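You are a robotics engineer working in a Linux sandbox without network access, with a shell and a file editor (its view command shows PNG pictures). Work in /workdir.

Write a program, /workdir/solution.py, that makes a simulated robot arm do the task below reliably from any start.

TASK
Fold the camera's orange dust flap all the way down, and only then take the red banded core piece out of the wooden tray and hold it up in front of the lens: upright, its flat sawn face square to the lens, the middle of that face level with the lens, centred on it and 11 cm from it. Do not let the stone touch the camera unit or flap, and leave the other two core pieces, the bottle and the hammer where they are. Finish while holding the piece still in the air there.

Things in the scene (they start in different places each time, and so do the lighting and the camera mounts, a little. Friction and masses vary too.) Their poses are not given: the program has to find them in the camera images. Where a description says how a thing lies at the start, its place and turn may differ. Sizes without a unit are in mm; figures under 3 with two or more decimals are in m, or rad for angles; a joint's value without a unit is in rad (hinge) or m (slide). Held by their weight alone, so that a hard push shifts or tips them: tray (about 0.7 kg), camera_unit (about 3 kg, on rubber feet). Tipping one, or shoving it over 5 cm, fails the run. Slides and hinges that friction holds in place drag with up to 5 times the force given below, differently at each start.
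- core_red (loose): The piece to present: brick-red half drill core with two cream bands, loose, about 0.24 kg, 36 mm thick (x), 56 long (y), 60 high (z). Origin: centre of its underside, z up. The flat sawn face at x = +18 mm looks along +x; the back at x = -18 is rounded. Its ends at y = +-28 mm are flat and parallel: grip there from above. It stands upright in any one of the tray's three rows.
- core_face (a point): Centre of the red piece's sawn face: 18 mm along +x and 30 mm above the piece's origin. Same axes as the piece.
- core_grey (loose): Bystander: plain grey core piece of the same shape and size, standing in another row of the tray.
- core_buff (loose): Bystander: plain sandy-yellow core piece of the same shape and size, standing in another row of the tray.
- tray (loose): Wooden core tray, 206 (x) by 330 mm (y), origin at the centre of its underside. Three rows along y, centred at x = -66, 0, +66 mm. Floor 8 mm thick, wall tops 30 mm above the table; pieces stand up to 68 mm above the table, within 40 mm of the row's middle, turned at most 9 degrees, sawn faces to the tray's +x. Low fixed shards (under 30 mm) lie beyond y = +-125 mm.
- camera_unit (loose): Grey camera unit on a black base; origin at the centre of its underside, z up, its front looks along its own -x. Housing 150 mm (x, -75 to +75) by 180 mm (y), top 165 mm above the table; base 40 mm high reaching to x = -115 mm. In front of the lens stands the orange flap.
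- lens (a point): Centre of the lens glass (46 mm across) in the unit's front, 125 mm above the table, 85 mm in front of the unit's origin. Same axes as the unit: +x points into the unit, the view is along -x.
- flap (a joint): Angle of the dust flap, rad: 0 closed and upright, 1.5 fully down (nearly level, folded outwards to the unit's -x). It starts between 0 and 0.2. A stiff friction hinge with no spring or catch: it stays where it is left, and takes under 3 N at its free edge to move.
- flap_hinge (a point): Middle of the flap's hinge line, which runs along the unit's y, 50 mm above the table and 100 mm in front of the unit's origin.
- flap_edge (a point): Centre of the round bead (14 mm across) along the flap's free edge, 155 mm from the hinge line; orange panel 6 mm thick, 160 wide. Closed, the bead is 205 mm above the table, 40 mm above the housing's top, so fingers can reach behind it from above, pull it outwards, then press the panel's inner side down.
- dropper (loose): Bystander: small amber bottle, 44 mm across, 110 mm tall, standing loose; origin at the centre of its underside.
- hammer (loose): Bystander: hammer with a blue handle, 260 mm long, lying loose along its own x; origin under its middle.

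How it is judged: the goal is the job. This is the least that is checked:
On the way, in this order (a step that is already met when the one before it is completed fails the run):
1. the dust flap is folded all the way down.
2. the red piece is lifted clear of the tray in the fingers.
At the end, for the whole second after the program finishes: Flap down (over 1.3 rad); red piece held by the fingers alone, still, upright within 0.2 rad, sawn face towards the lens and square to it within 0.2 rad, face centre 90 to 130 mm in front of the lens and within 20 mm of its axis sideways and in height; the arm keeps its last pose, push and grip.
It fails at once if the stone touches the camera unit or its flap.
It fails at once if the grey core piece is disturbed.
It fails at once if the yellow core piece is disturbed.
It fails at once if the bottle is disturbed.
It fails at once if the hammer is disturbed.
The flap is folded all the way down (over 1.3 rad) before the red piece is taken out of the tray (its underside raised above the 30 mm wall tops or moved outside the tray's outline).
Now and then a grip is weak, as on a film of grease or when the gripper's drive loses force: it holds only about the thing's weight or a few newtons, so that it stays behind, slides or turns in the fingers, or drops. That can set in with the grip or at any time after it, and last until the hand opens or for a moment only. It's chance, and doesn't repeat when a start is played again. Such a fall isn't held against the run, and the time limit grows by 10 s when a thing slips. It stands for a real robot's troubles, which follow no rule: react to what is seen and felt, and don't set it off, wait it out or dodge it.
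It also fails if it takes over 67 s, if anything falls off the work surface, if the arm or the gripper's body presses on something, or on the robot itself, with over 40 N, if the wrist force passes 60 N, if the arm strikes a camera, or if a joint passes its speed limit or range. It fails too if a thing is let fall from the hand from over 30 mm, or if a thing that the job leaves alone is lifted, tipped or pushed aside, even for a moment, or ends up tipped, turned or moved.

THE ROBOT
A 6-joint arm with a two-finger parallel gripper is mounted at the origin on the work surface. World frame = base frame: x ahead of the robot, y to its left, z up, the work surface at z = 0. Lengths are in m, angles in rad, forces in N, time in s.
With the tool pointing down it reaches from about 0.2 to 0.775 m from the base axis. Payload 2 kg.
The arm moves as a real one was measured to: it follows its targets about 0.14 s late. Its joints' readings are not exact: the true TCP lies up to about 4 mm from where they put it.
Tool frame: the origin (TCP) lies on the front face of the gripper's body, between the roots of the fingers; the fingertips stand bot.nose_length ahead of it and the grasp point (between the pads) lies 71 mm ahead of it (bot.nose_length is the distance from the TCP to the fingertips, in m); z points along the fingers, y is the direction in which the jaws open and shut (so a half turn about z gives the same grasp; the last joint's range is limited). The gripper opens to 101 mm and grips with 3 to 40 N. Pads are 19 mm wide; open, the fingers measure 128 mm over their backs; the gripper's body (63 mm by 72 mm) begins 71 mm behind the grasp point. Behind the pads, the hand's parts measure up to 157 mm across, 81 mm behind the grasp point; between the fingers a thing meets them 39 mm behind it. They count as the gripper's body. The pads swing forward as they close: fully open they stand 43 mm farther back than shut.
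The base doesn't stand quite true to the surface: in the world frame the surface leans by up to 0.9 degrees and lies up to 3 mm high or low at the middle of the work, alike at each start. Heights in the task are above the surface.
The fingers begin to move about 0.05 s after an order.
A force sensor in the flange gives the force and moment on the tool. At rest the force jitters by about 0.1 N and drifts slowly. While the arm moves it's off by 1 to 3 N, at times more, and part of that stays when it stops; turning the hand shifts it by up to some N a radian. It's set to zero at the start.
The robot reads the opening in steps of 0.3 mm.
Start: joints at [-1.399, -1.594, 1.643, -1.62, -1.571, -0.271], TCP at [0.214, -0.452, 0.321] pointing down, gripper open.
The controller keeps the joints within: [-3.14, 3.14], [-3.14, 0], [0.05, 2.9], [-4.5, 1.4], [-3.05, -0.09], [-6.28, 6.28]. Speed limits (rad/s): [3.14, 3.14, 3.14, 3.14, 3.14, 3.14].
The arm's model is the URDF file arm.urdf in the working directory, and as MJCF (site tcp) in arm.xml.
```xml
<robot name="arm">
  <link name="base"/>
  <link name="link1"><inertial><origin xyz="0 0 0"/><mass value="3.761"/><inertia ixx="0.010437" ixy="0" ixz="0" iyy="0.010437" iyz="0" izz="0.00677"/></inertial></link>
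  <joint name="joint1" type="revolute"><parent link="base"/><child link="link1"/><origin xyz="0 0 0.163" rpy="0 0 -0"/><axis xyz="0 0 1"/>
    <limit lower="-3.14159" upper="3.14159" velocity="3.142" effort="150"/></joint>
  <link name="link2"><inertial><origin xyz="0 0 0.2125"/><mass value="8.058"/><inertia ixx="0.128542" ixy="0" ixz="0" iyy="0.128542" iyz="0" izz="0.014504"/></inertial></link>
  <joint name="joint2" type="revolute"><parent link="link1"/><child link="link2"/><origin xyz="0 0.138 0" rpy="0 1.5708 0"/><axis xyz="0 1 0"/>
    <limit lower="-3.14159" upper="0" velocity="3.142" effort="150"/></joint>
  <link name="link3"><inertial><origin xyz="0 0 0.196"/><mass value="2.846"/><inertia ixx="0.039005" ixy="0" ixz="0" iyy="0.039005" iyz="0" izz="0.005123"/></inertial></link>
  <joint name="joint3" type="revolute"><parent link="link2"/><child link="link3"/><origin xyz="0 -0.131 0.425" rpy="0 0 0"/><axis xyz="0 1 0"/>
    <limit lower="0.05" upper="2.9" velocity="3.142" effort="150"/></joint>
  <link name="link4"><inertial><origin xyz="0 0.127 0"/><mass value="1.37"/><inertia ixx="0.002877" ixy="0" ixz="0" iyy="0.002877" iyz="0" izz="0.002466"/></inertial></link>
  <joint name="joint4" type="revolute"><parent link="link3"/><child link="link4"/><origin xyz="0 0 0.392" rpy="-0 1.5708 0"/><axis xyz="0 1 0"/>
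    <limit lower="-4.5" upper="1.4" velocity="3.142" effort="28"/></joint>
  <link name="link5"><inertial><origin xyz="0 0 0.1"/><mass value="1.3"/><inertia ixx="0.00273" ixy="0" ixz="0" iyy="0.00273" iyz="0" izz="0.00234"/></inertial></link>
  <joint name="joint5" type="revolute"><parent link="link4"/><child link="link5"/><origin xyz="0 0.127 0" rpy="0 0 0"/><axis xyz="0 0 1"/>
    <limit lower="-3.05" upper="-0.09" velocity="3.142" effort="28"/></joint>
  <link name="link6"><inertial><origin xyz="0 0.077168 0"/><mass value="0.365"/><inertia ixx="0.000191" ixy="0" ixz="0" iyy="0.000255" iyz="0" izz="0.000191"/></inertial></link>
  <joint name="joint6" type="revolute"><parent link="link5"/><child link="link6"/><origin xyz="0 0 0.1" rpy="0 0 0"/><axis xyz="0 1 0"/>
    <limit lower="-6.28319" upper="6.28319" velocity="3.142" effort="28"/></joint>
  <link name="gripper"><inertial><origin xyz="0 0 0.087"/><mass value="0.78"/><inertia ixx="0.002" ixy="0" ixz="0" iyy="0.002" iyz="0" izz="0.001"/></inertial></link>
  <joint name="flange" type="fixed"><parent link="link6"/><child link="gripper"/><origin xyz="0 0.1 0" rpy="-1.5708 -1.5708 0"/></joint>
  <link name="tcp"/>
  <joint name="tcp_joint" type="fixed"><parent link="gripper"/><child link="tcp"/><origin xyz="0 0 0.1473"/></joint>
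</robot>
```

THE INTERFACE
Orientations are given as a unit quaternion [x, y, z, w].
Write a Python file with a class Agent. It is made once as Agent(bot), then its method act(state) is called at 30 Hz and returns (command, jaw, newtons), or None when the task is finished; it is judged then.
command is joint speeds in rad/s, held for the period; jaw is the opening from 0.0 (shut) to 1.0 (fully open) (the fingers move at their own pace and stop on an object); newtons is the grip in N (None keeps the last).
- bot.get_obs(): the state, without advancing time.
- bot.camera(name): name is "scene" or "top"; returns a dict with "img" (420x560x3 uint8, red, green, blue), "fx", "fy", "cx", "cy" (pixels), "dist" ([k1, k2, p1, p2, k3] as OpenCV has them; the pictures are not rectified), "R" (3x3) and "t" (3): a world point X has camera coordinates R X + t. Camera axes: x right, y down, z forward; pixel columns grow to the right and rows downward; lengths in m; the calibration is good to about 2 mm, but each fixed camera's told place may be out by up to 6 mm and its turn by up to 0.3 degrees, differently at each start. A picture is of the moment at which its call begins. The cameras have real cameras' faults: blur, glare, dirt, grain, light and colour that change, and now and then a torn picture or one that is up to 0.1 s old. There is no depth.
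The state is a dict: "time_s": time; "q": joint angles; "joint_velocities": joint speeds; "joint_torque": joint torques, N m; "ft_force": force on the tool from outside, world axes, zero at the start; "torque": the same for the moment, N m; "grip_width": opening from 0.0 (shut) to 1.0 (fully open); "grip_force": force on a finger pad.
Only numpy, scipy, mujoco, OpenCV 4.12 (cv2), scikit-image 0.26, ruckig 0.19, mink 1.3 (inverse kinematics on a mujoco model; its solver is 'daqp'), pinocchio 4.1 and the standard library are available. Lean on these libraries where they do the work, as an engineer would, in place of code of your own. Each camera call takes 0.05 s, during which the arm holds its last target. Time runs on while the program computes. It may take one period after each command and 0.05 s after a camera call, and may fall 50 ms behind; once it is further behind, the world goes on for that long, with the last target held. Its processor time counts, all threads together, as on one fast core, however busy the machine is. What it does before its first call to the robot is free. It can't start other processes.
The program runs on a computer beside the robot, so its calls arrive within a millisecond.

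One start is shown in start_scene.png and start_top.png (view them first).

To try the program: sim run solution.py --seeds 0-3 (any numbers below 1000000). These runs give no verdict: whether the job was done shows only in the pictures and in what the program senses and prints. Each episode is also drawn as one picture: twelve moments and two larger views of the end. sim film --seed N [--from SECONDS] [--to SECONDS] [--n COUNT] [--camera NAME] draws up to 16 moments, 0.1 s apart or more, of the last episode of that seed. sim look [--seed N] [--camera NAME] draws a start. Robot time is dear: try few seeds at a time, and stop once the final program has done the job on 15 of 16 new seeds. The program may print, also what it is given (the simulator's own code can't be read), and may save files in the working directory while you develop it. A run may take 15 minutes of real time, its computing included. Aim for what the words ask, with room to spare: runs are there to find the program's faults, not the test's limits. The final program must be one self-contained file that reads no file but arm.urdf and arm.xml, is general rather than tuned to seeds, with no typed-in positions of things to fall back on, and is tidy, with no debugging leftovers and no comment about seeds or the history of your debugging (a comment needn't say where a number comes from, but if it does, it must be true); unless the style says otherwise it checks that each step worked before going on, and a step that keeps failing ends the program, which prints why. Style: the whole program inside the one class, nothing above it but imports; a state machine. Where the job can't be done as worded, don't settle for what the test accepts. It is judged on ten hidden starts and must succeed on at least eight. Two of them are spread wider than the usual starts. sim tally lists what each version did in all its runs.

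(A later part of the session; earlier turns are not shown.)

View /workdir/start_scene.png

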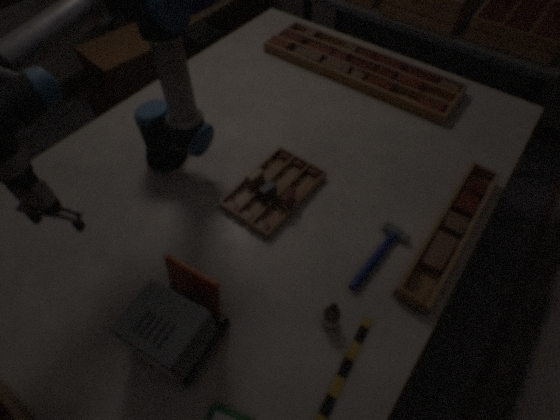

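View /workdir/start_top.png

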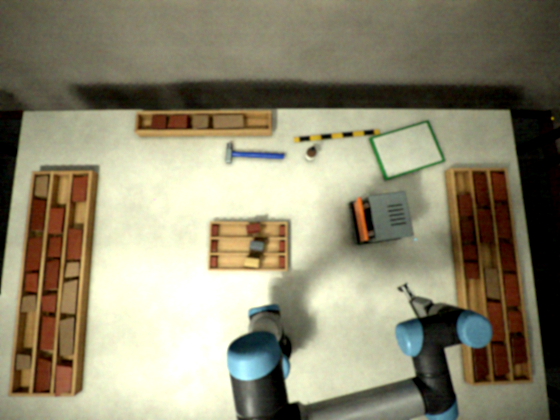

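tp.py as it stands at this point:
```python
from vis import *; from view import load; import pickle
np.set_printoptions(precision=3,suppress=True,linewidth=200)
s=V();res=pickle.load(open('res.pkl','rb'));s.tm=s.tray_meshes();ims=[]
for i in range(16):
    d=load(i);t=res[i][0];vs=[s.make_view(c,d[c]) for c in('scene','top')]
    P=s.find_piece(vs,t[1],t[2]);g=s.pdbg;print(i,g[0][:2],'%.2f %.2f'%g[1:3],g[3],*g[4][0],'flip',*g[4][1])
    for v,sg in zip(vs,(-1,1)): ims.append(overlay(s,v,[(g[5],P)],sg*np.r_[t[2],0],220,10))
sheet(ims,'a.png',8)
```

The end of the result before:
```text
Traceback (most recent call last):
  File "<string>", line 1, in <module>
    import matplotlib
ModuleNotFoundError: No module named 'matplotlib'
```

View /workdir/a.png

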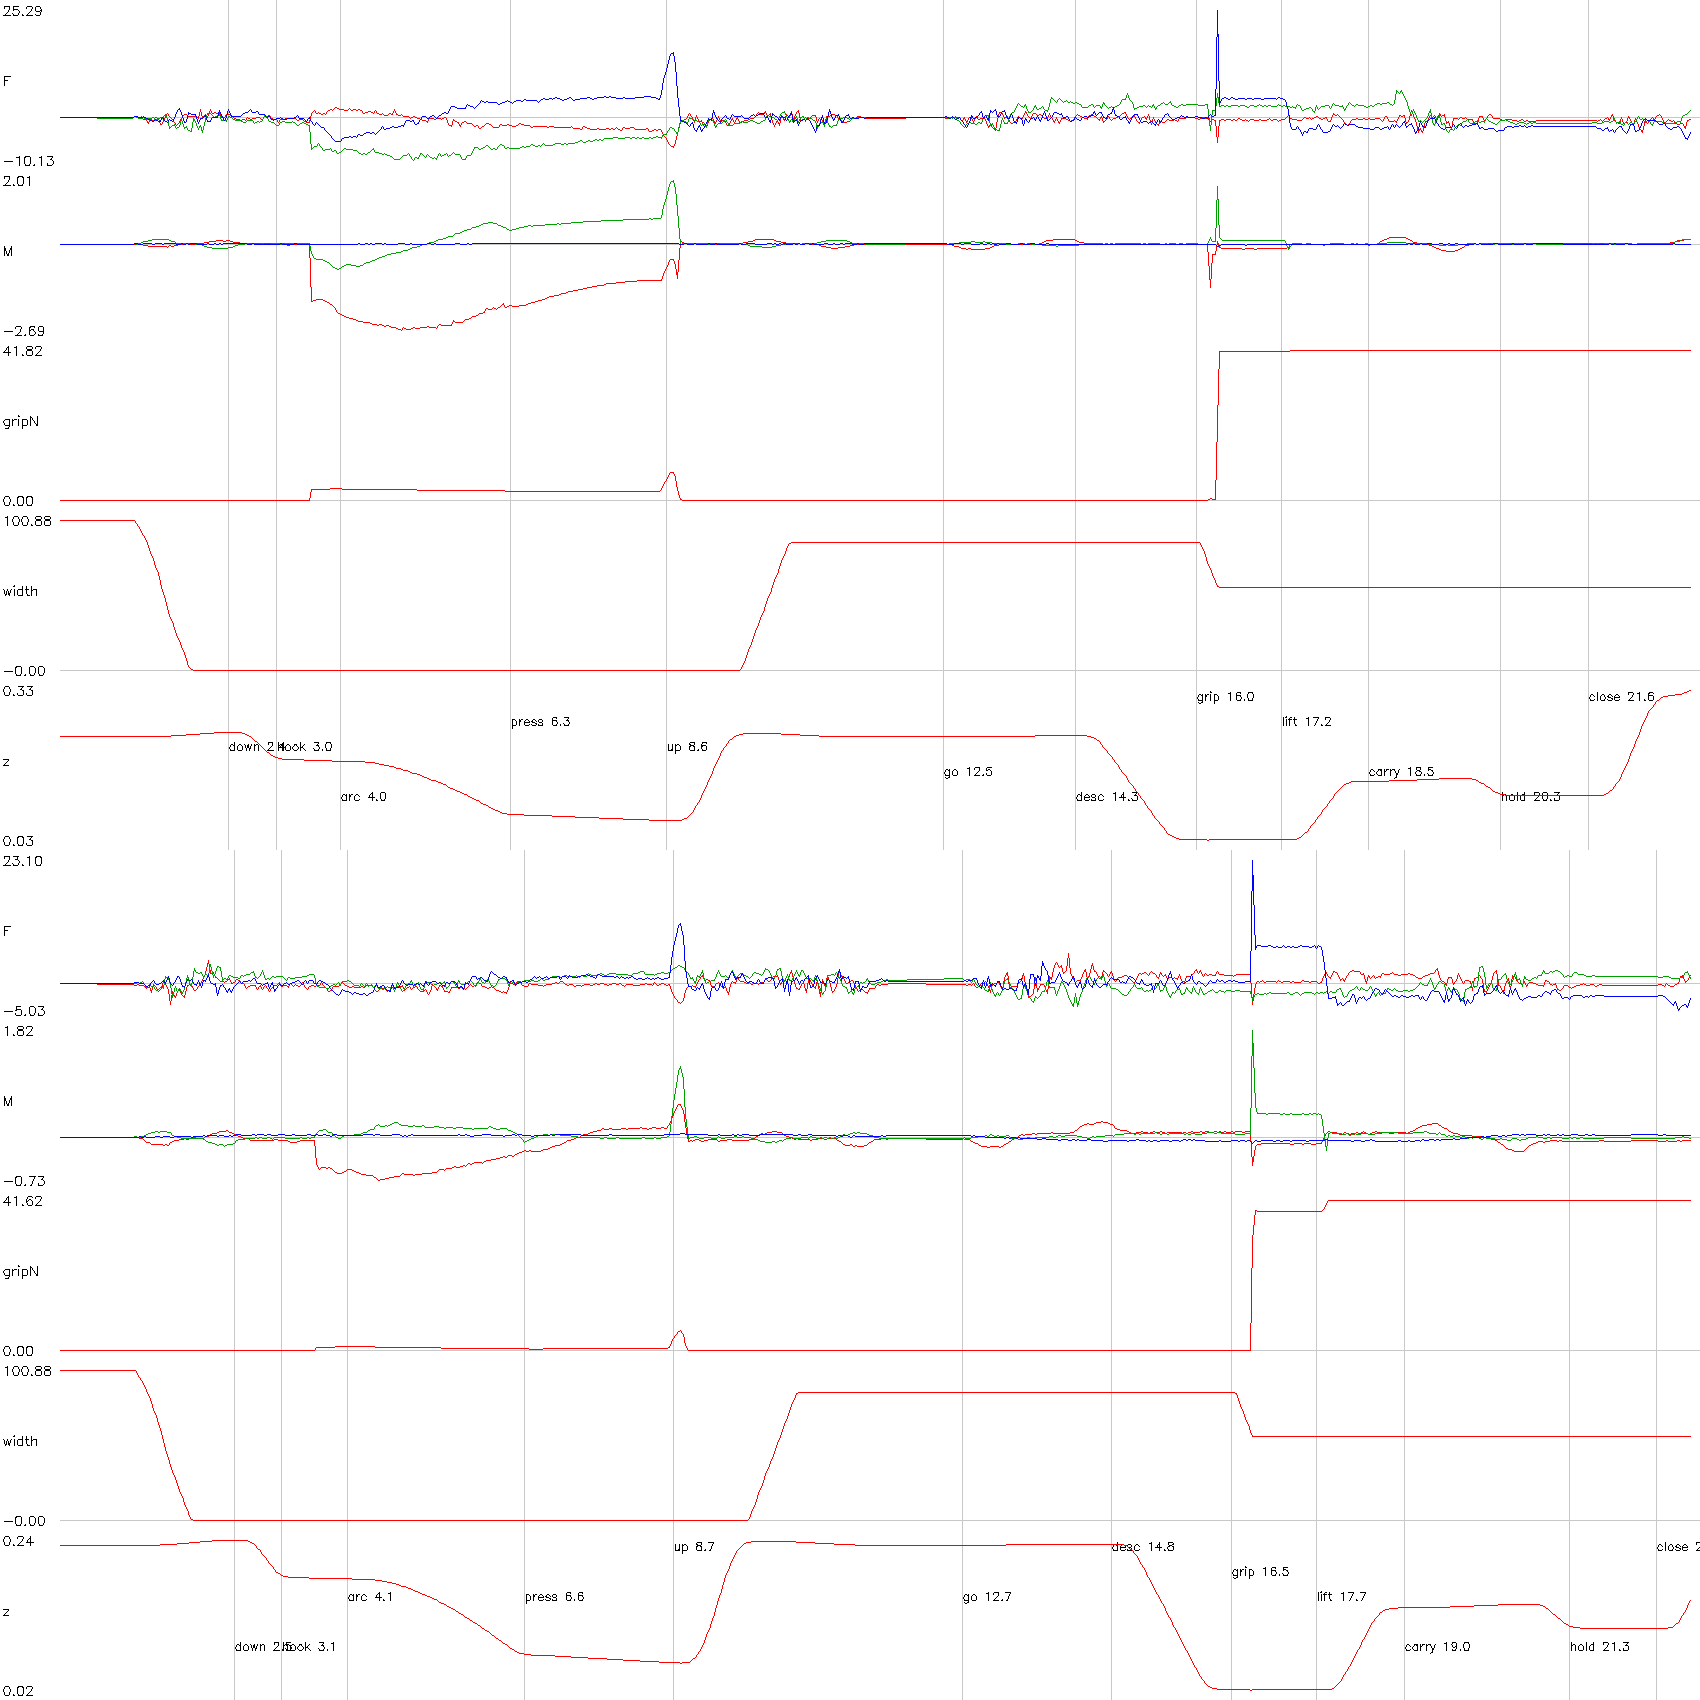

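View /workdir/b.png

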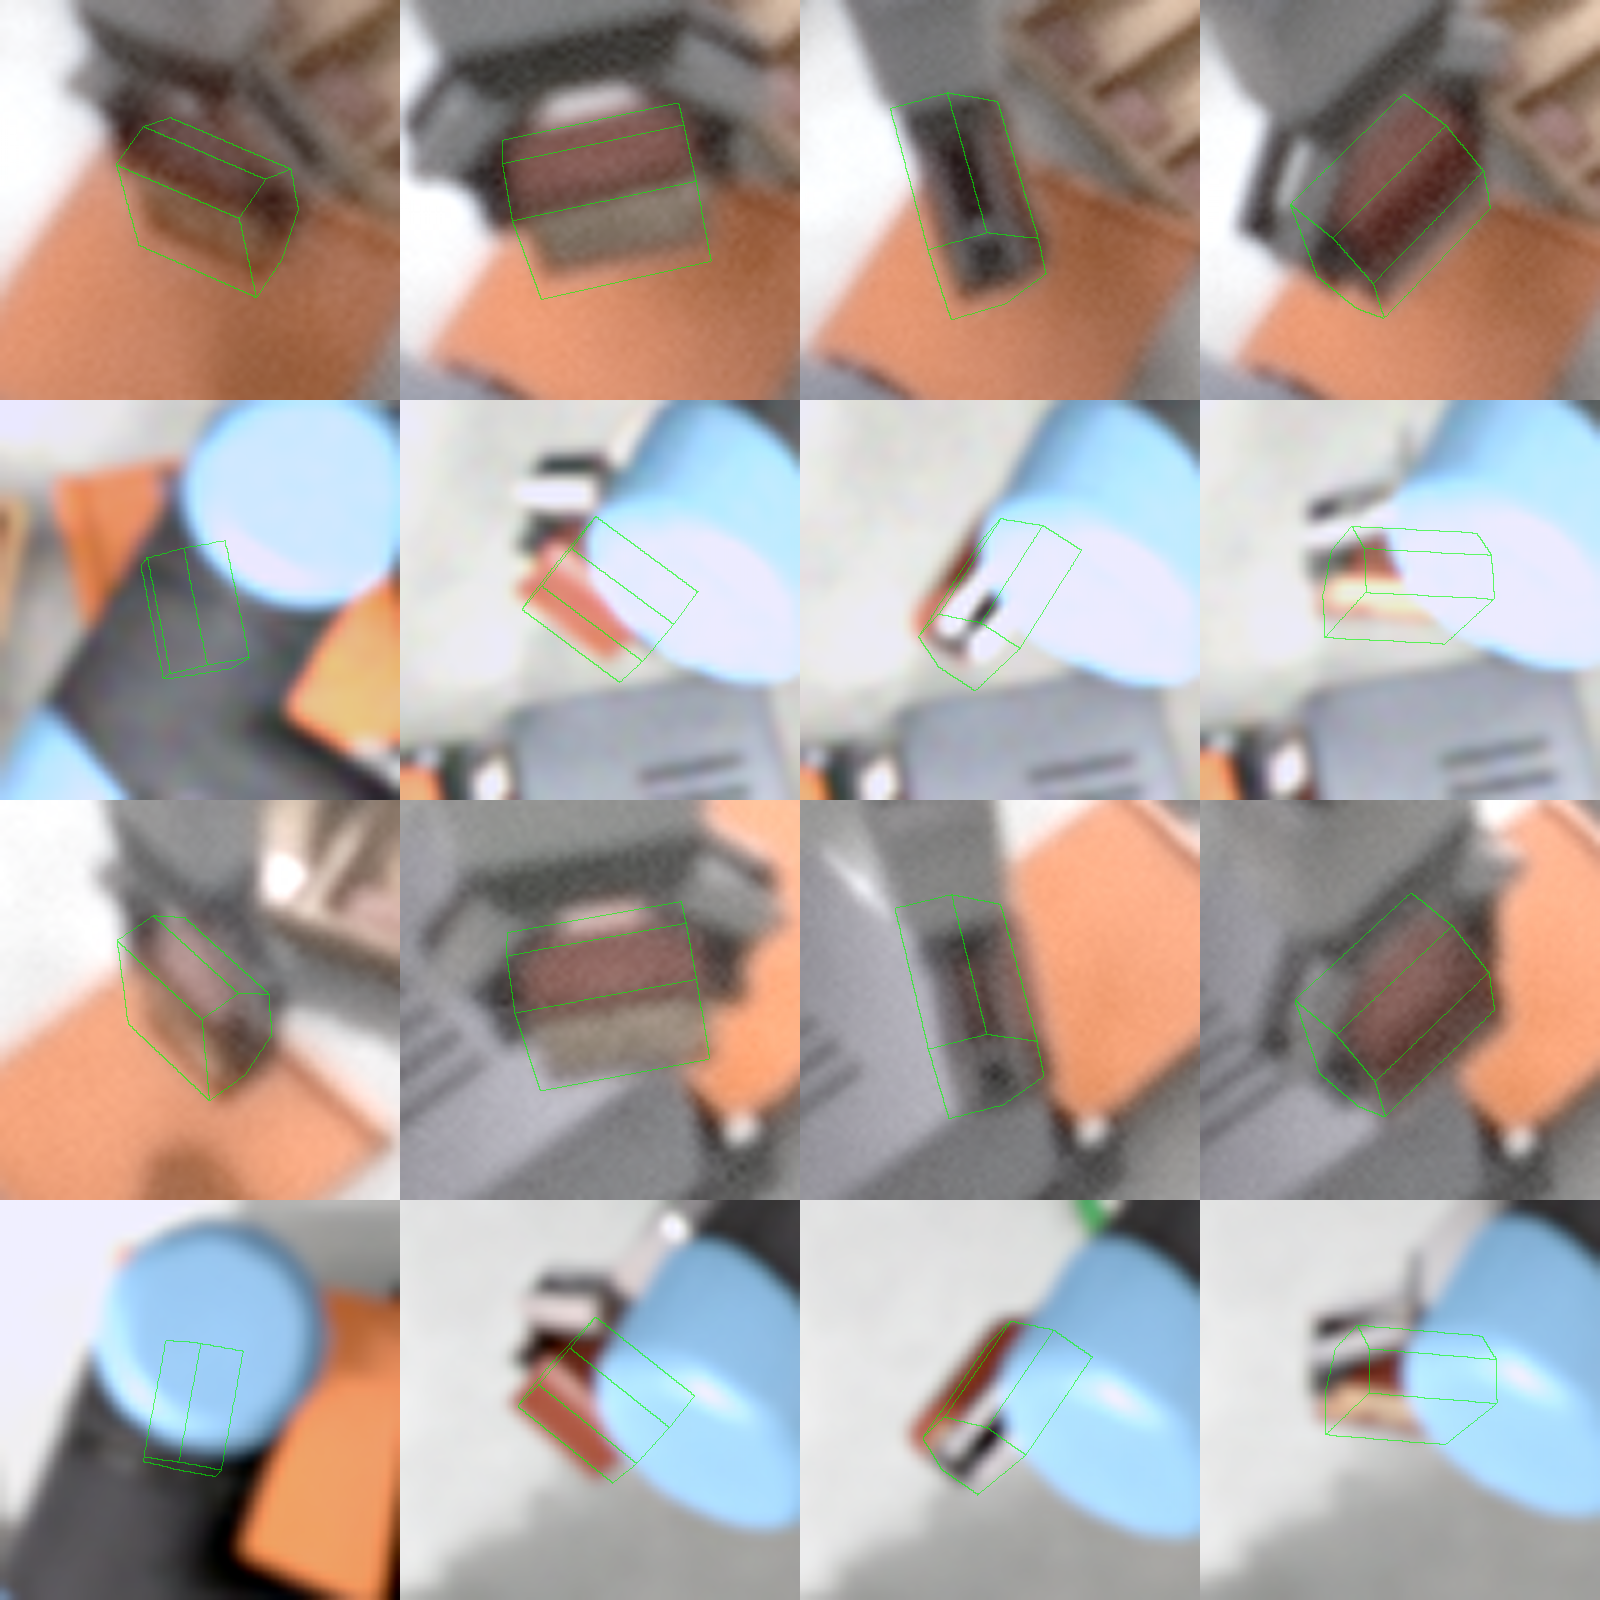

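```bash
cd /workdir; cat > solution.py <<'E'
import cv2
import mink
import mujoco
import numpy as np
from ruckig import InputParameter, Ruckig, Trajectory
from scipy.spatial.transform import Rotation


class Agent:
    """Folds the camera unit's flap down, then holds the red core piece up to the lens.

    A state machine: each state is a generator that yields once per control period and
    returns the name of the next state. Things are found by drawing their known shapes
    into both camera views and adjusting the poses until drawing and picture agree.
    Poses are 4x4 matrices; units are m, rad, N and s.
    """

    PERIOD = 1 / 30
    TRIES = {"survey": 3, "fold": 3, "check_flap": 5, "find_piece": 6, "grasp": 4}

    # The work surface is z = a + b x + c y, as measured by touching it with the fingertips.
    SURFACE = np.array([0.0004, 0.0007, -0.0108])
    WORKSPACE = (0.10, 0.86, -0.70, 0.70)

    # Arm and hand.
    JOINT_SPEED = 1.8
    BUMP_FORCE = 25.0
    FULL_OPENING = 0.101
    APPROACH_OPENING = 0.086
    PAD_HALF_WIDTH = 0.0095
    TRAVEL_HEIGHT = 0.245       # of the fingertips: clears the closed flap

    # Camera unit.
    HINGE = np.array([-0.100, 0.0, 0.050])
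    FLAP_LENGTH = 0.155
    FLAP_STOP = 1.5
    PUSH_RADIUS = 0.135
    FACE_GOAL = np.array([-0.085 - 0.110, 0.0, 0.125])

    # Tray and piece.
    ROWS = (-0.066, 0.0, 0.066)
    TRAY_FLOOR = 0.008
    PROFILE = np.array([(18, 0), (18, 60), (-2, 60), (-18, 45), (-18, 15), (-2, 0)]) / 1000
    PIECE_LENGTH = 0.056
    FACE = np.array([0.018, 0.0, 0.030])
    GRIP = np.array([0.002, 0.0, 0.018])    # where the tips would be if the fingers were shut
    CARRY_HEIGHT = 0.130                    # of the piece's underside: clears the bottle

    # Pictures. Colours are rough, relative to the table's, and indexed by face label.
    FRAMES = {"scene": 10, "top": 4}
    BLUR = {"scene": 1.7, "top": 1.1}
    SUPERSAMPLE = 4
    OPPONENT = np.array([(1 / 3, 1 / 3, 1 / 3), (1, 0, -1), (1, -2, 1)], np.float32)
    UNIT_COLOURS = np.array([(1, 1, 1), (.15, .15, .15)] + [(.5, .5, .5)] * 6
                            + [(.15, .15, .15), (.85, .4, .2), (.85, .4, .2), (1, .45, .2)])
    TRAY_COLOURS = np.array([(1, 1, 1), (.7, .5, .3), (.4, .25, .1), (.4, .25, .1), (.3, .12, .08),
                             (.5, .22, .17), (.6, .42, .25), (.6, .42, .25), (.85, .6, .35)])
    WOOD_LABELS, SHARD_LABELS, FIRST_PIECE_LABEL = (1, 2, 3, 8), (4, 5), 12

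    def __init__(self, bot):
        cv2.setNumThreads(1)
        model = mujoco.MjModel.from_xml_path("arm.xml")
        self.target, self.measured, self.trial = (mink.Configuration(model) for _ in range(3))
        self.ik_task = mink.FrameTask("tcp", "site", position_cost=1.0, orientation_cost=1.0)
        self.ik_limits = [mink.ConfigurationLimit(model)]
        self.unit_meshes = self.build_unit()
        self.tray_meshes = self.build_tray()
        self.piece_mesh = self.build_piece()
        self.bot = bot
        self.nose = bot.nose_length
        self.jaw, self.newtons = 1.0, 10.0
        self.obs = self.running = self.lookout = self.views = None
        self.unit = self.unit_skew = self.tray = self.tray_skew = self.piece = self.hold = None
        self.state, self.visits, self.trouble = "survey", {}, ""

    # ------------------------------------------------------------------ state machine

    def act(self, state):
        self.obs = state
        self.measured.update(state["q"])
        if self.lookout is None:
            self.target.update(state["q"])
            self.lookout = self.tcp(self.target)
        before = self.target.q
        while self.state not in ("done", "failed"):
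            if self.running is None:
                self.visits[self.state] = self.visits.get(self.state, 0) + 1
                if self.visits[self.state] > self.TRIES.get(self.state, np.inf):
                    self.state = "failed"
                    break
                self.running = getattr(self, "state_" + self.state)()
            try:
                next(self.running)
                return (self.target.q - before) / self.PERIOD, self.jaw, self.newtons
            except StopIteration as end:
                self.state, self.running = end.value, None
        print("Done." if self.state == "done" else f"Giving up: {self.trouble}.")
        return None

    def setback(self, why, next_state):
        print(f"{self.obs['time_s']:.1f} s, {self.state}: {why}")
        self.trouble = why
        return next_state

    def state_survey(self):
        """Find the camera unit and the angle of its flap."""
        yield from self.go_to_lookout()
        self.views = self.look()
        self.unit, self.unit_skew, good = self.search_unit()
        return "fold" if good else self.setback("the camera unit was not recognised", "survey")

    def state_fold(self):
        """Put the shut fingers behind the flap and sweep it round its hinge onto the stop."""
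        unit, angle = self.on_surface(*self.unit[:3]), self.unit[3]

        def pushing(a):
            corner = self.apply(self.flap_frame(np.eye(4), a), [0.003, 0, self.PUSH_RADIUS])
            return self.hand_at(unit, corner + [self.PAD_HALF_WIDTH, 0, 0])

        self.jaw, self.newtons = 0.0, 20.0
        start, end = min(angle + 0.1, self.FLAP_STOP - 0.1), self.FLAP_STOP - 0.05
        behind = pushing(start - 0.3)
        behind[2, 3] = min(behind[2, 3], pushing(0)[2, 3])
        yield from self.move(self.at_travel_height(behind))
        stopped = (
            (yield from self.move(behind, 0.12, stop=self.bump(8.0)))
            or (yield from self.move(pushing(start), 0.04, stop=self.bump()))
            or (yield from self.follow(lambda u: pushing(start + u * (end - start)),
                                       self.PUSH_RADIUS * (end - start), 0.08, 0.25, self.bump())))
        if not stopped:
            yield from self.wait(0.1)
            yield from self.move(pushing(self.FLAP_STOP + 0.07), 0.006, stop=self.pressed(4.0))
        yield from self.rise()
        return self.setback("the fingers met resistance", "check_flap") if stopped else "check_flap"

    def state_check_flap(self):
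        """See that the flap is down, and where the unit stands now."""
        self.jaw = self.APPROACH_OPENING / self.FULL_OPENING
        yield from self.go_to_lookout()
        self.views = self.look()
        unit, skew, good = self.refine_unit(self.unit, (0,), np.arange(0, 1.51, 0.15))
        if not good:
            return self.setback("the camera unit was not recognised", "check_flap")
        self.unit, self.unit_skew = unit, skew
        if unit[3] < self.FLAP_STOP - 0.1:
            return self.setback(f"the flap stands at {unit[3]:.2f} rad", "fold")
        return "find_piece"

    def state_find_piece(self):
        """Find the tray and the red piece."""
        if self.views is None:
            yield from self.go_to_lookout()
            self.views = self.look()
        self.tray, self.tray_skew, good = self.search_tray()
        self.piece = self.search_rows() if good else None
        self.views = None
        if self.piece is None:
            return self.setback("the red piece was not recognised", "find_piece")
        return "grasp"

    def state_grasp(self):
        """Take the piece by its flat ends."""
        grip = self.hand_at(self.piece, self.GRIP)
        self.jaw, self.newtons = self.APPROACH_OPENING / self.FULL_OPENING, 40.0
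        yield from self.move(self.at_travel_height(grip), 0.5)
        yield from self.move(self.raised(grip, 0.045), 0.3)
        if (yield from self.move(grip, 0.06, stop=self.pressed(6.0))):
            yield from self.rise()
            return self.setback("the fingers landed on something", "find_piece")
        yield from self.set_opening(self.PIECE_LENGTH - 0.008)
        self.jaw = 0.0
        yield from self.wait(0.25)
        if not self.holding():
            yield from self.let_go()
            return self.setback("the fingers did not close on the piece's ends", "find_piece")
        self.hold = np.linalg.inv(self.piece) @ grip
        return "carry"

    def state_carry(self):
        """Lift the piece and bring it in front of the lens."""
        goal = self.on_surface(*self.unit[:3]) @ self.shifted(self.FACE_GOAL - self.FACE)
        lost = lambda: not self.holding()
        stopped = False
        for pose, speed in ((self.at_height(self.piece, self.CARRY_HEIGHT), 0.2),
                            (self.at_height(goal, self.CARRY_HEIGHT), 0.3), (goal, 0.1)):
            stopped = stopped or (yield from self.move(pose @ self.hold, speed, stop=lost))
        if stopped:
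            yield from self.wait(0.5)
            yield from self.let_go()
            return self.setback("the piece slipped out of the fingers", "find_piece")
        return "inspect"

    def state_inspect(self):
        yield from self.wait(0.4)
        self.look()
        yield
        if not self.holding():
            yield from self.let_go()
            return self.setback("the piece slipped out of the fingers", "find_piece")
        return "done"

    # ------------------------------------------------------------------ feeling

    def opening(self):
        return self.obs["grip_width"] * self.FULL_OPENING

    def holding(self):
        return abs(self.opening() - self.PIECE_LENGTH) < 0.003

    def bump(self, limit=BUMP_FORCE):
        """A test for the wrist force having changed by more than the limit from now."""
        start = self.obs["ft_force"].copy()
        return lambda: np.linalg.norm(self.obs["ft_force"] - start) > limit

    def pressed(self, limit):
        """A test for the upward force on the hand having grown by the limit from now."""
        start = self.obs["ft_force"][2]
        return lambda: self.obs["ft_force"][2] - start > limit

    # ------------------------------------------------------------------ moving

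    @staticmethod
    def tcp(configuration):
        return configuration.get_transform_frame_to_world("tcp", "site").as_matrix()

    def hand_at(self, frame, tips):
        """Tool pose pointing down a frame's z, jaws along its y, needing the lesser wrist turn."""
        pose = frame @ self.shifted(np.add(tips, [0, 0, self.nose])) @ np.diag([1.0, -1, -1, 1])
        if pose[:3, 0] @ self.tcp(self.target)[:3, 0] < 0:
            pose = pose @ np.diag([-1.0, -1, 1, 1])
        return pose

    def at_travel_height(self, pose):
        return self.at_height(pose, self.TRAVEL_HEIGHT + self.nose)

    def solve(self, configuration, pose, steps=2):
        self.ik_task.set_target(mink.SE3.from_matrix(pose))
        for _ in range(steps):
            step = mink.solve_ik(configuration, [self.ik_task], 1.0, "daqp", damping=1e-6,
                                 limits=self.ik_limits)
            configuration.integrate_inplace(step, 1.0)

    def follow(self, path, length, speed, accel=1.0, stop=None):
        """Run along path(0..1), within the joints' speeds. Returns whether stop() ended it."""
        self.trial.update(self.target.q)
        for u in np.linspace(0, 1, 9)[1:]:
            before = self.trial.q
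            self.solve(self.trial, path(u))
            turn = np.abs(self.trial.q - before).max() + 1e-9
            speed = min(speed, self.JOINT_SPEED * length / 8 / turn)
        order, timing = InputParameter(1), Trajectory(1)
        order.target_position, order.max_velocity = [length], [speed]
        order.max_acceleration, order.max_jerk = [accel], [8 * accel]
        Ruckig(1).calculate(order, timing)
        for t in np.arange(self.PERIOD, timing.duration + self.PERIOD, self.PERIOD):
            if stop and stop():
                return True
            self.solve(self.target, path(timing.at_time(min(t, timing.duration))[0][0] / length))
            yield
        return False

    def move(self, goal, speed=0.4, accel=1.0, stop=None):
        """Move the tool in a straight line. Returns whether stop() ended it."""
        start = self.tcp(self.target)
        turn = Rotation.from_matrix(goal[:3, :3] @ start[:3, :3].T).as_rotvec()
        way = goal[:3, 3] - start[:3, 3]

        def path(u):
            pose = self.shifted(start[:3, 3] + u * way)
            pose[:3, :3] = Rotation.from_rotvec(u * turn).as_matrix() @ start[:3, :3]
            return pose

        length = max(np.linalg.norm(way), 0.2 * np.linalg.norm(turn), 1e-5)
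        return (yield from self.follow(path, length, speed, accel, stop))

    def wait(self, seconds):
        for _ in range(round(seconds / self.PERIOD)):
            yield

    def rise(self):
        yield from self.move(self.at_travel_height(self.tcp(self.target)))

    def go_to_lookout(self):
        """Return to the starting pose, where the arm hides nothing from the cameras."""
        if not np.allclose(self.tcp(self.target), self.lookout, atol=1e-3):
            yield from self.move(self.lookout, 0.5)
            yield from self.wait(0.2)

    def set_opening(self, opening):
        """Move the fingers gently to an opening."""
        now = self.opening()
        for value in np.linspace(now, opening, 2 + int(abs(opening - now) / 0.05 / self.PERIOD)):
            self.jaw = value / self.FULL_OPENING
            yield

    def let_go(self):
        yield from self.set_opening(self.APPROACH_OPENING)
        yield from self.rise()

    # ------------------------------------------------------------------ geometry

    @staticmethod
    def apply(pose, points):
        return np.asarray(points) @ pose[:3, :3].T + pose[:3, 3]

    @staticmethod
    def shifted(offset, rotation_vector=(0, 0, 0)):
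        pose = np.eye(4)
        pose[:3, :3] = Rotation.from_rotvec(rotation_vector).as_matrix()
        pose[:3, 3] = offset
        return pose

    def raised(self, pose, by):
        return self.shifted([0, 0, by]) @ pose

    def surface(self, x, y):
        return self.SURFACE[0] + self.SURFACE[1] * x + self.SURFACE[2] * y

    def at_height(self, pose, height):
        return self.raised(pose, self.surface(*pose[:2, 3]) + height - pose[2, 3])

    def on_surface(self, x, y, yaw):
        lean = [self.SURFACE[2], -self.SURFACE[1], 0]
        return self.shifted([x, y, self.surface(x, y)], lean) @ self.shifted(0, [0, 0, yaw])

    def flap_frame(self, unit, angle):
        return unit @ self.shifted(self.HINGE, [0, -angle, 0])

    # ------------------------------------------------------------------ shapes

    @staticmethod
    def prism(outline, y0, y1):
        """Faces of an (x, z) outline drawn out along y: the sides in order, then the ends."""
        near, far = (np.insert(np.asarray(outline, float), 1, y, axis=1) for y in (y0, y1))
        sides = [np.array([near[i - 1], far[i - 1], far[i], near[i]])
                 for i in np.roll(range(len(near)), -1)]
        return sides + [near, far[::-1]]

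    def box(self, x0, x1, y0, y1, z0, z1):
        """Faces in the order +x, top, -x, bottom, -y, +y."""
        return self.prism([(x1, z0), (x1, z1), (x0, z1), (x0, z0)], y0, y1)

    @staticmethod
    def mesh(faces):
        """Pack (label, polygon) pairs, in drawing order. Faces of one label share a colour."""
        return (np.array([label for label, _ in faces]),
                np.array([np.pad(p, ((0, 6 - len(p)), (0, 0)), "edge") for _, p in faces]))

    def build_unit(self):
        base = [(1, f) for f in self.box(-.113, .076, -.094, .094, .005, .04)]
        housing = list(enumerate(self.box(-.075, .075, -.09, .09, .04, .165), 2))
        vents = [(8, self.box(-.01, .05, y - .0025, y + .0025, .16, .166)[1])
                 for y in np.arange(-2, 3) * .018]
        panel = self.box(-.003, .003, -.079, .079, .005, self.FLAP_LENGTH)
        a = np.arange(6) * np.pi / 3
        bead = self.prism(np.c_[np.cos(a), np.sin(a)] * .0075 + [0, self.FLAP_LENGTH], -.078, .078)
        flap = [(10 if i == 2 else 9, f) for i, f in enumerate(panel)] + [(11, f) for f in bead]
        return self.mesh(base), self.mesh(housing + vents), self.mesh(flap)

    def build_tray(self):
        walls = [self.box(x - .004, x + .004, -.161, .161, .008, .03)
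                 for x in (-.099, -.033, .033, .099)]
        walls += [self.box(-.103, .103, y - .004, y + .004, .008, .03) for y in (-.161, .161)]
        outside = self.box(-.103, .103, -.165, .165, 0, .03)
        faces = [(1, self.box(-.103, .103, -.165, .165, 0, self.TRAY_FLOOR)[1])]
        faces += [(2 + i // 4, wall[i]) for wall in walls for i in (0, 2, 4, 5)]
        for x in self.ROWS:
            for y in (-.1415, .1415):
                shard = self.box(x - .022, x + .022, y - .0115, y + .0115, .008, .024)
                faces += [(5 if i == 1 else 4, f) for i, f in enumerate(shard)]
        faces += [(6 + i // 4, outside[i]) for i in (0, 2, 4, 5)]
        return self.mesh(faces + [(8, wall[1]) for wall in walls])

    def build_piece(self):
        half = self.PIECE_LENGTH / 2
        return self.mesh(list(enumerate(self.prism(self.PROFILE, -half, half),
                                        self.FIRST_PIECE_LABEL)))

    def unit_parts(self, p, view):
        """(mesh, pose) pairs, far to near, for p = x, y, yaw, flap angle."""
        unit = self.on_surface(*p[:3])
        base, housing, flap = self.unit_meshes
        parts = [(housing, unit), (flap, self.flap_frame(unit, p[3]))]
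        from_behind = (view["eye"] - unit[:3, 3]) @ unit[:3, 0] > -0.075
        return [(base, unit)] + (parts[::-1] if from_behind else parts)

    def tray_parts(self, p, view):
        return [(self.tray_meshes, self.on_surface(*p))]

    # ------------------------------------------------------------------ pictures

    def look(self, names=("scene", "top")):
        return [self.make_view(name, [self.bot.camera(name) for _ in range(self.FRAMES[name])])
                for name in names]

    def make_view(self, name, shots):
        """Average the shots, leaving out odd ones, and balance colours so the table is white."""
        stack = np.array([shot["img"] for shot in shots])
        small = stack[:, ::4, ::4].sum(-1, dtype=np.float32) + 1
        small /= small.mean((1, 2), keepdims=True)
        oddness = np.abs(small - np.median(small, 0)).mean((1, 2))
        img = stack[oddness <= 1.3 * np.median(oddness)].mean(0, dtype=np.float32)
        view = dict(shots[0], name=name, side=1 if name == "top" else -1)
        view["eye"] = -view["R"].T @ view["t"]
        table = self.sample(view, img, self.plane(0, 0.02)).reshape(-1, 3) + 0.1
        table = table[np.argsort(table.sum(1))][len(table) // 4:]
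        unclipped = table[table.max(1) < 245]
        tint = 1.0
        if len(unclipped) > 50:
            tint = np.median(unclipped / unclipped.mean(1, keepdims=True), 0)
        view["img"] = img / np.float32(tint * np.median(table))
        grey, warm, red = cv2.split(cv2.transform(cv2.GaussianBlur(view["img"], (0, 0), 0.7),
                                                  self.OPPONENT))
        view.update(grey=grey, warm=warm / (grey + 0.1), red=red / (grey + 0.1))
        return view

    @staticmethod
    def project(view, points):
        local = points @ view["R"].T + view["t"]
        xy = local[..., :2] / local[..., 2:]
        r2 = (xy ** 2).sum(-1, keepdims=True)
        k1, k2, _, _, k3 = view["dist"]
        xy = xy * (1 + r2 * (k1 + r2 * (k2 + r2 * k3)))
        return xy * [view["fx"], view["fy"]] + [view["cx"], view["cy"]]

    def plane(self, height, step):
        """A grid of points over the workspace, at a height above the surface."""
        x0, x1, y0, y1 = self.WORKSPACE
        x, y = np.meshgrid(np.arange(x0, x1, step), np.arange(y0, y1, step), indexing="ij")
        return np.stack([x, y, self.surface(x, y) + height], -1)

    def sample(self, view, image, points):
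        return cv2.remap(image, self.project(view, points).astype(np.float32), None,
                         cv2.INTER_LINEAR, borderMode=cv2.BORDER_REPLICATE)

    @staticmethod
    def seen_by(view, skew):
        """The cameras disagree slightly: one sees things shifted by +skew, the other by -skew."""
        return view["side"] * np.array([skew[0], skew[1], 0.0])

    @staticmethod
    def crop(image, window):
        u, v, w, h = window
        return image[v:v + h, u:u + w]

    @staticmethod
    def detail(image):
        """The image without its slow changes of light."""
        return image - cv2.blur(image, (11, 11))

    def window(self, view, parts, skew, margin):
        points = np.vstack([self.apply(pose, mesh[1]).reshape(-1, 3) for mesh, pose in parts])
        uv = self.project(view, points + self.seen_by(view, skew))
        size = np.array(view["img"].shape[1::-1])
        low = np.clip(uv.min(0) - margin, 0, size - 12).astype(int)
        high = np.clip(uv.max(0) + margin, low + 12, size).astype(int)
        return (*low.tolist(), *(high - low).tolist())

    def draw(self, view, parts, skew, window):
        """Supersampled picture of the faces' labels."""
        u, v, w, h = window
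        labels = np.zeros((h * self.SUPERSAMPLE, w * self.SUPERSAMPLE), np.uint8)
        for (face_labels, faces), pose in parts:
            faces = self.apply(pose, faces) + self.seen_by(view, skew)
            normals = np.cross(faces[:, 1] - faces[:, 0], faces[:, 2] - faces[:, 1])
            front = (normals * (view["eye"] - faces[:, 0])).sum(1) > 0
            uv = (self.project(view, faces[front]) - [u, v] + 0.5) * self.SUPERSAMPLE - 0.5
            for label, polygon in zip(face_labels[front], np.rint(uv * 16).astype(np.int32)):
                cv2.fillConvexPoly(labels, polygon, int(label), cv2.LINE_8, 4)
        return labels

    def coverage(self, view, parts, skew, window):
        """How much of each pixel each label covers, blurred as the camera blurs."""
        (w, h), s = window[2:], self.SUPERSAMPLE
        count = max(mesh[0].max() for mesh, _ in parts) + 1
        pixel = np.arange(h * s)[:, None] // s * w + np.arange(w * s) // s
        hits = np.bincount((pixel * count + self.draw(view, parts, skew, window)).ravel(),
                           minlength=h * w * count)
        cover = hits.reshape(h, w, count).astype(np.float32) / s ** 2
        return cv2.GaussianBlur(cover, (0, 0), self.BLUR[view["name"]])

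    def render(self, view, parts, skew, window, colours):
        table = np.zeros((256, 1, 3), np.float32)
        table[:len(colours), 0] = colours
        image = cv2.LUT(cv2.merge([self.draw(view, parts, skew, window)] * 3), table)
        image = cv2.resize(image, window[2:], interpolation=cv2.INTER_AREA)
        return self.detail(cv2.GaussianBlur(image, (0, 0), self.BLUR[view["name"]]))

    # ------------------------------------------------------------------ fitting

    def register(self, model, p, colours, reach=9):
        """Slide a drawing over each view. Returns the match, p with x and y corrected, the skew."""
        match, moves = 0.0, []
        for view in self.views:
            parts = model(p, view)
            u, v, w, h = window = self.window(view, parts, (0, 0), 5)
            drawn = self.render(view, parts, (0, 0), window, colours) @ self.OPPONENT.T
            padded = cv2.copyMakeBorder(view["img"], *[reach] * 4, cv2.BORDER_REPLICATE)
            seen = self.detail(self.crop(padded, (u, v, w + 2 * reach, h + 2 * reach)))
            scores = [cv2.matchTemplate(a, b, cv2.TM_CCOEFF_NORMED)
                      for a, b in zip(cv2.split(seen @ self.OPPONENT.T), cv2.split(drawn))]
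            _, best, _, at = cv2.minMaxLoc(np.average(scores, 0, (2, 1, 1)))
            match += best / len(self.views)
            uv = self.project(view, np.array([p[0], p[1], 0.1]) + 0.001 * np.eye(3, k=-1))
            moves.append(0.001 * np.linalg.solve((uv[1:] - uv[0]).T, np.subtract(at, reach)))
        return match, np.r_[p[:2] + np.mean(moves, 0), p[2:]], (moves[1] - moves[0]) / 2

    def fit(self, model, p, steps, skew, fit_skew=True, windows=None, rounds=8):
        """Robust Gauss-Newton fit of model(p, view) to the views, solving for the faces' colours.

        steps gives a just visible change of each parameter. Returns p, the skew and the
        share of each view's detail that the drawing explains.
        """
        n, x = len(p), np.r_[p, skew]
        steps = np.r_[steps, [0.002, 0.002] if fit_skew else []]
        windows = windows or [self.window(view, model(p, view), skew, 7) for view in self.views]
        targets = [self.detail(self.crop(view["img"], window)).reshape(-1, 3)
                   for view, window in zip(self.views, windows)]
        weights = [np.ones((len(seen), 1), np.float32) for seen in targets]
        for _ in range(rounds):
            hessian, gradient, explained = 1e-3 * np.eye(len(steps)), np.zeros(len(steps)), []
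            for view, window, seen, weight in zip(self.views, windows, targets, weights):
                cover = self.coverage(view, model(x[:n], view), x[n:], window)
                basis = self.detail(cover).reshape(len(seen), -1)[:, 1:]
                colours = np.linalg.solve((basis * weight).T @ basis + 0.02 * np.eye(basis.shape[1]),
                                          (basis * weight).T @ seen)
                drawn = basis @ colours
                spread = (seen - drawn).T @ (seen - drawn) / len(seen)
                spread += (0.01 * np.trace(spread) + 1e-9) * np.eye(3)
                whiten = np.linalg.inv(np.linalg.cholesky(spread)).T
                error = (seen - drawn) @ whiten
                weight[:] = 1 / (1 + (error ** 2).sum(1, keepdims=True) / 9)
                explained.append(1 - (error ** 2).sum() / (((seen @ whiten) ** 2).sum() + 1e-9))
                colours = np.vstack([np.zeros(3), colours])
                slopes = []
                for nudged in x + np.eye(len(steps), len(x)) * steps[:, None]:
                    moved = self.render(view, model(nudged[:n], view), nudged[n:], window, colours)
                    slopes.append(((moved.reshape(-1, 3) - drawn) @ whiten).ravel())
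                weighted = np.array(slopes) * np.repeat(weight, 3)
                hessian += weighted @ np.transpose(slopes)
                gradient += weighted @ error.ravel()
            change = np.clip(1.4 * np.linalg.solve(hessian, gradient), -3, 3)
            x[:len(steps)] += change * steps
            if np.abs(change).max() < 0.12:
                break
        return x[:n], x[n:], np.array(explained)

    # ------------------------------------------------------------------ finding things

    @staticmethod
    def turned_grid(half_size, step, yaw):
        a = np.arange(-half_size, half_size + 1) * step
        x, y = np.meshgrid(a, a, indexing="ij")
        return x * np.cos(yaw) + y * np.sin(yaw), y * np.cos(yaw) - x * np.sin(yaw)

    def search_unit(self):
        """Look for the five vent slots of the housing's top with the orange bead before them."""
        step, half = 0.004, 14
        grid = self.plane(0.165, step)
        tops = [cv2.copyMakeBorder(self.sample(view, view["grey"], grid), *[half] * 4,
                                   cv2.BORDER_REPLICATE) for view in self.views]
        orange = np.min([cv2.dilate(self.sample(view, view["red"], self.plane(0.2, step)),
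                                    np.ones((7, 7))) for view in self.views], 0)
        orange = np.clip(orange / 0.3, 0, 1)
        found = []
        for axis in np.radians(np.arange(0, 180, 7.5)):
            x, y = self.turned_grid(half, step, axis)
            slots = (abs(x) < 0.03) * (abs(y) < 0.045) * (-1 - np.cos(2 * np.pi * y / 0.018))
            vents = np.mean([cv2.dilate(cv2.matchTemplate(top, np.float32(slots), cv2.TM_CCOEFF_NORMED),
                                        np.ones((3, 3))) for top in tops], 0).ravel()
            peaks = np.argpartition(-vents, 40)[:40]
            for yaw in (axis, axis - np.pi):
                turn = Rotation.from_rotvec([0, 0, yaw])
                origins = grid.reshape(-1, 3)[peaks] - turn.apply([0.02, 0, 0])
                bead = origins[:, None] + turn.apply([(-0.115, y, 0) for y in np.arange(-2, 3) * 0.03])
                cells = np.rint((bead - grid[0, 0])[..., :2] / step).astype(int)
                cells = np.clip(cells, 0, np.array(orange.shape) - 1)
                score = vents[peaks] + 0.5 * orange[cells[..., 0], cells[..., 1]].mean(1)
                found.append((score.max(), np.r_[origins[score.argmax(), :2], yaw]))
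        rough = max(found, key=lambda f: f[0])[1]
        return self.refine_unit(rough, (-0.07, 0, 0.07), (0.02, 0.08, 0.14, 0.2))

    def refine_unit(self, rough, turns, flap_angles):
        """Returns (x, y, yaw, flap angle), the skew and whether the fit can be trusted."""
        match, p, skew = max((self.register(self.unit_parts, np.r_[rough[:2], rough[2] + turn, angle],
                                            self.UNIT_COLOURS)
                              for turn in turns for angle in flap_angles), key=lambda r: r[0])
        p, skew, _ = self.fit(self.unit_parts, p, [0.002, 0.002, 0.02, 0.02], skew)
        return p, skew, match > 0.35 and np.linalg.norm(skew) < 0.018

    def search_tray(self):
        """Look for a wood-coloured rectangle. Returns (x, y, yaw), the skew and the fit's trust."""
        step = 0.008
        grid = self.plane(0.02, step)
        wood = np.mean([np.clip(self.sample(view, view["warm"], grid) / 0.3, 0, 1)
                        for view in self.views], 0)
        if self.unit is not None:
            local = self.apply(np.linalg.inv(self.on_surface(*self.unit[:3])), grid)
            wood[(abs(local[..., 0] + 0.17) < 0.1) & (abs(local[..., 1]) < 0.09)] = 0
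        found = []
        for yaw in np.radians(np.arange(-90, 90, 4)):
            x, y = self.turned_grid(29, step, yaw)
            beyond = np.maximum(abs(x) - 0.103, abs(y) - 0.165)
            inside, around = beyond < 0, (beyond > 0) & (beyond < 0.03)
            score = cv2.filter2D(wood, -1, inside / inside.sum() - around / around.sum())
            found.append((score.max(), np.r_[grid.reshape(-1, 3)[score.argmax(), :2], yaw]))
        rough = max(found, key=lambda f: f[0])[1]
        match, p, skew = max((self.register(self.tray_parts, rough + [0, 0, turn], self.TRAY_COLOURS)
                              for turn in np.arange(-3, 4) * 0.03), key=lambda r: r[0])
        p, skew, _ = self.fit(self.tray_parts, p, [0.002, 0.002, 0.015], skew)
        return p, skew, match > 0.25 and np.linalg.norm(skew) < 0.018

    def red_evidence(self, view):
        """Per pixel, from -1 (like wood) to 1 (like the shards), and how far to trust the view."""
        parts = self.tray_parts(self.tray, view)
        window = self.window(view, parts, self.tray_skew, 20)
        cover = self.coverage(view, parts, self.tray_skew, window)
        shards = cover[..., self.SHARD_LABELS].sum(-1)
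        red = self.crop(view["red"], window)
        wood = red[cover[..., self.WOOD_LABELS].sum(-1) > 0.9]
        level = np.median(wood)
        contrast = max(np.median(red[shards > 0.7]) - level, 0.03)
        evidence = 2 * np.clip((view["red"] - level) / contrast, 0, 1) - 1
        self.crop(evidence, window)[:] *= 1 - shards
        return evidence, min(contrast / (np.percentile(abs(wood - level), 70) + 1e-6), 8) ** 2

    def search_rows(self):
        """The pose of the red piece standing in a row of the tray, or None."""
        tray, skew = self.on_surface(*self.tray), self.tray_skew
        places = np.array([(row + dx, y, self.TRAY_FLOOR) for row in self.ROWS
                           for dx in np.arange(-2, 3) * 0.003 for y in np.arange(-34, 35) * 0.003])
        top = [(x, y, z) for x, z in ((.015, .06), (.008, .06), (0, .06), (-.01, .052))
               for y in np.linspace(-.026, .026, 9)]
        points = self.apply(tray, places[:, None] + top)
        evidence, trust = zip(*map(self.red_evidence, self.views))
        score = np.average([self.sample(view, e, points + self.seen_by(view, skew)).mean(1)
                            for view, e in zip(self.views, evidence)], 0, trust)
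        if score.max() < 0.2:
            return None
        place = places[score.argmax()]

        def pose(p):
            return tray @ self.shifted([p[0], p[1], self.TRAY_FLOOR], [0, 0, p[2]])

        def model(p, view):
            return [(self.tray_meshes, tray), (self.piece_mesh, pose(p))]

        p = np.r_[place[:2], 0]
        windows = [self.window(view, model(p, view)[1:], skew, 5) for view in self.views]
        p, _, _ = self.fit(model, p, [0.0015, 0.0015, 0.06], skew, False, windows)
        return pose(np.clip(p, np.r_[place[:2] - 0.007, -0.16], np.r_[place[:2] + 0.007, 0.16]))
E
cat > hook.txt <<'E'


import pickle, os
_A = Agent
class Agent(_A):
    def __init__(s, bot):
        super().__init__(bot); s.log=[]; s.pics=[]; s.name=None
    def make_view(s,name,shots):
        v=super().make_view(name,shots)
        s.pics.append(dict(view={k:(x.astype(np.float16) if k=='img' else x) for k,x in v.items() if k not in('grey','warm','red')},t=s.obs['time_s'],state=s.state,tcp=s.tcp(s.measured),hold=s.hold,unit=s.unit,unit_skew=s.unit_skew,tray=s.tray,tray_skew=s.tray_skew,piece=s.piece))
        return v
    def act(s, st):
        old=s.state; r=super().act(st)
        if s.name is None: s.name='%s_%03d%03d'%(RUN,s.unit[0]*1000,-s.unit[1]*1000); print('log',s.name)
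        s.log.append(dict(st,tcp=s.tcp(s.measured),tag=s.state))
        if s.state!=old:
            with np.printoptions(precision=3,suppress=True):
                x={'survey':(s.unit,s.unit_skew),'check_flap':(s.unit,s.unit_skew),'grasp':(s.tray,s.piece[:3,3] if s.piece is not None else None)}.get(old,'')
                if x: print('%.1f'%st['time_s'],old,*x)
        if r is None:
            H=[l for l in s.log if l['tag'] in('carry','inspect')]
            if H: print('width %.1f-%.1f force %.1f-%.1f'%(*[f([l['grip_width']*101 for l in H]) for f in(min,max)],*[f([l['grip_force'] for l in H]) for f in(min,max)]),'Fz end %.1f'%st['ft_force'][2])
            pickle.dump(s.log,open(f'logs/{s.name}.log','wb'));pickle.dump(s.pics,open(f'logs/{s.name}.pics','wb'))
        return r
E
mkdir -p logs; cat > dev.sh <<'E'
(cat solution.py; echo "RUN='$1'"; cat hook.txt) > dev.py; sim run dev.py --seeds $2 | grep -v '^  printed' | sed 's/(forces smoothed.*limit)//'
E
bash dev.sh a 0-7
```

```text
seed 0: ran (23.16 s, 0.49 s of it while the program computed)
  peaks : {'wrist_N': 10.96, 'joint_speed': 0.56}
    log a_547455
    0.0 survey [ 0.548 -0.456 -1.846  0.161] [ 0.006 -0.   ]
    11.0 check_flap [ 0.547 -0.457 -1.839  1.486] [ 0.005 -0.   ]
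    17.2 grasp [0.57  0.126 0.02 ] [0.568 0.212 0.007]
    Done.
    width 55.4-55.6 force 41.3-41.9 Fz end -2.4
seed 1: ran (23.58 s, 0.48 s of it while the program computed)
  peaks : {'wrist_N': 12.74, 'joint_speed': 0.47}
    log a_526376
    0.0 survey [ 0.526 -0.377 -1.319  0.061] [-0.004  0.005]
    10.9 check_flap [ 0.528 -0.379 -1.314  1.513] [-0.003  0.005]
    17.3 grasp [0.555 0.292 0.027] [0.486 0.37  0.005]
    Done.
    width 55.4-55.9 force 16.8-54.0 Fz end -2.2
seed 2: ran (22.88 s, 0.48 s of it while the program computed)
  peaks : {'wrist_N': 14.34, 'joint_speed': 0.55}
    log a_527322
    0.0 survey [ 0.527 -0.322 -1.804  0.111] [ 0.004 -0.002]
    11.2 check_flap [ 0.527 -0.325 -1.794  1.483] [ 0.004 -0.002]
    17.3 grasp [ 0.589  0.116 -0.111] [0.59  0.132 0.007]
    Done.
    width 55.4-55.6 force 41.4-41.7 Fz end -1.9
seed 3: ran (22.72 s, 0.48 s of it while the program computed)
  peaks : {'wrist_N': 10.69, 'joint_speed': 0.5}
    log a_462422
    0.0 survey [ 0.463 -0.423 -1.524  0.018] [ 0.    -0.002]
    10.7 check_flap [ 0.464 -0.425 -1.516  1.513] [ 0.001 -0.003]
    16.9 grasp [0.461 0.186 0.119] [0.529 0.201 0.007]
    Done.
    width 55.6-55.6 force 40.7-41.6 Fz end -2.6
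seed 4: ran (23.78 s, 0.48 s of it while the program computed)
  peaks : {'wrist_N': 7.52, 'joint_speed': 0.52}
    log a_597332
    0.0 survey [ 0.597 -0.333 -1.806  0.112] [ 0.    -0.001]
    11.4 check_flap [ 0.597 -0.335 -1.799  1.491] [ 0.    -0.001]
    17.7 grasp [0.466 0.288 0.186] [0.462 0.326 0.005]
    Done.
    width 55.6-55.6 force 40.0-41.7 Fz end -2.0
seed 5: ran (22.68 s, 0.58 s of it while the program computed)
  peaks : {'wrist_N': 10.0, 'joint_speed': 0.55}
    log a_499464
    0.0 survey [ 0.499 -0.465 -1.692  0.004] [-0.002  0.002]
    10.9 check_flap [ 0.5   -0.468 -1.686  1.47 ] [-0.001  0.002]
    17.0 grasp [ 0.455  0.108 -0.227] [0.522 0.107 0.008]
    Done.
    width 55.4-55.6 force 41.3-42.0 Fz end -2.2
seed 6: ran (22.6 s, 0.43 s of it while the program computed)
  peaks : {'wrist_N': 9.41, 'joint_speed': 0.53}
    log a_469314
    0.0 survey [ 0.47  -0.314 -1.64   0.184] [-0.001 -0.002]
    10.8 check_flap [ 0.47  -0.316 -1.633  1.514] [-0.    -0.003]
    16.9 grasp [0.532 0.183 0.094] [0.455 0.258 0.006]
    Done.
    width 55.4-55.6 force 41.1-41.9 Fz end -2.0
seed 7: ran (22.41 s, 0.44 s of it while the program computed)
  peaks : {'wrist_N': 14.15, 'joint_speed': 0.55}
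    log a_409295
    0.0 survey [ 0.409 -0.295 -1.72   0.05 ] [ 0.001 -0.003]
    11.0 check_flap [ 0.409 -0.298 -1.722  1.494] [ 0.002 -0.003]
    16.7 grasp [0.605 0.049 0.152] [ 0.555 -0.055  0.009]
    Done.
    width 55.6-55.6 force 41.6-42.7 Fz end -1.8
seed 0 drawn, picture: /workdir/pics/film_44_0.png
seed 1 drawn, picture: /workdir/pics/film_44_1.png
seed 2 drawn, picture: /workdir/pics/film_44_2.png
seed 3 drawn, picture: /workdir/pics/film_44_3.png
seed 4 drawn, picture: /workdir/pics/film_44_4.png
seed 5 drawn, picture: /workdir/pics/film_44_5.png
seed 6 drawn, picture: /workdir/pics/film_44_6.png
seed 7 drawn, picture: /workdir/pics/film_44_7.png
8 run
```

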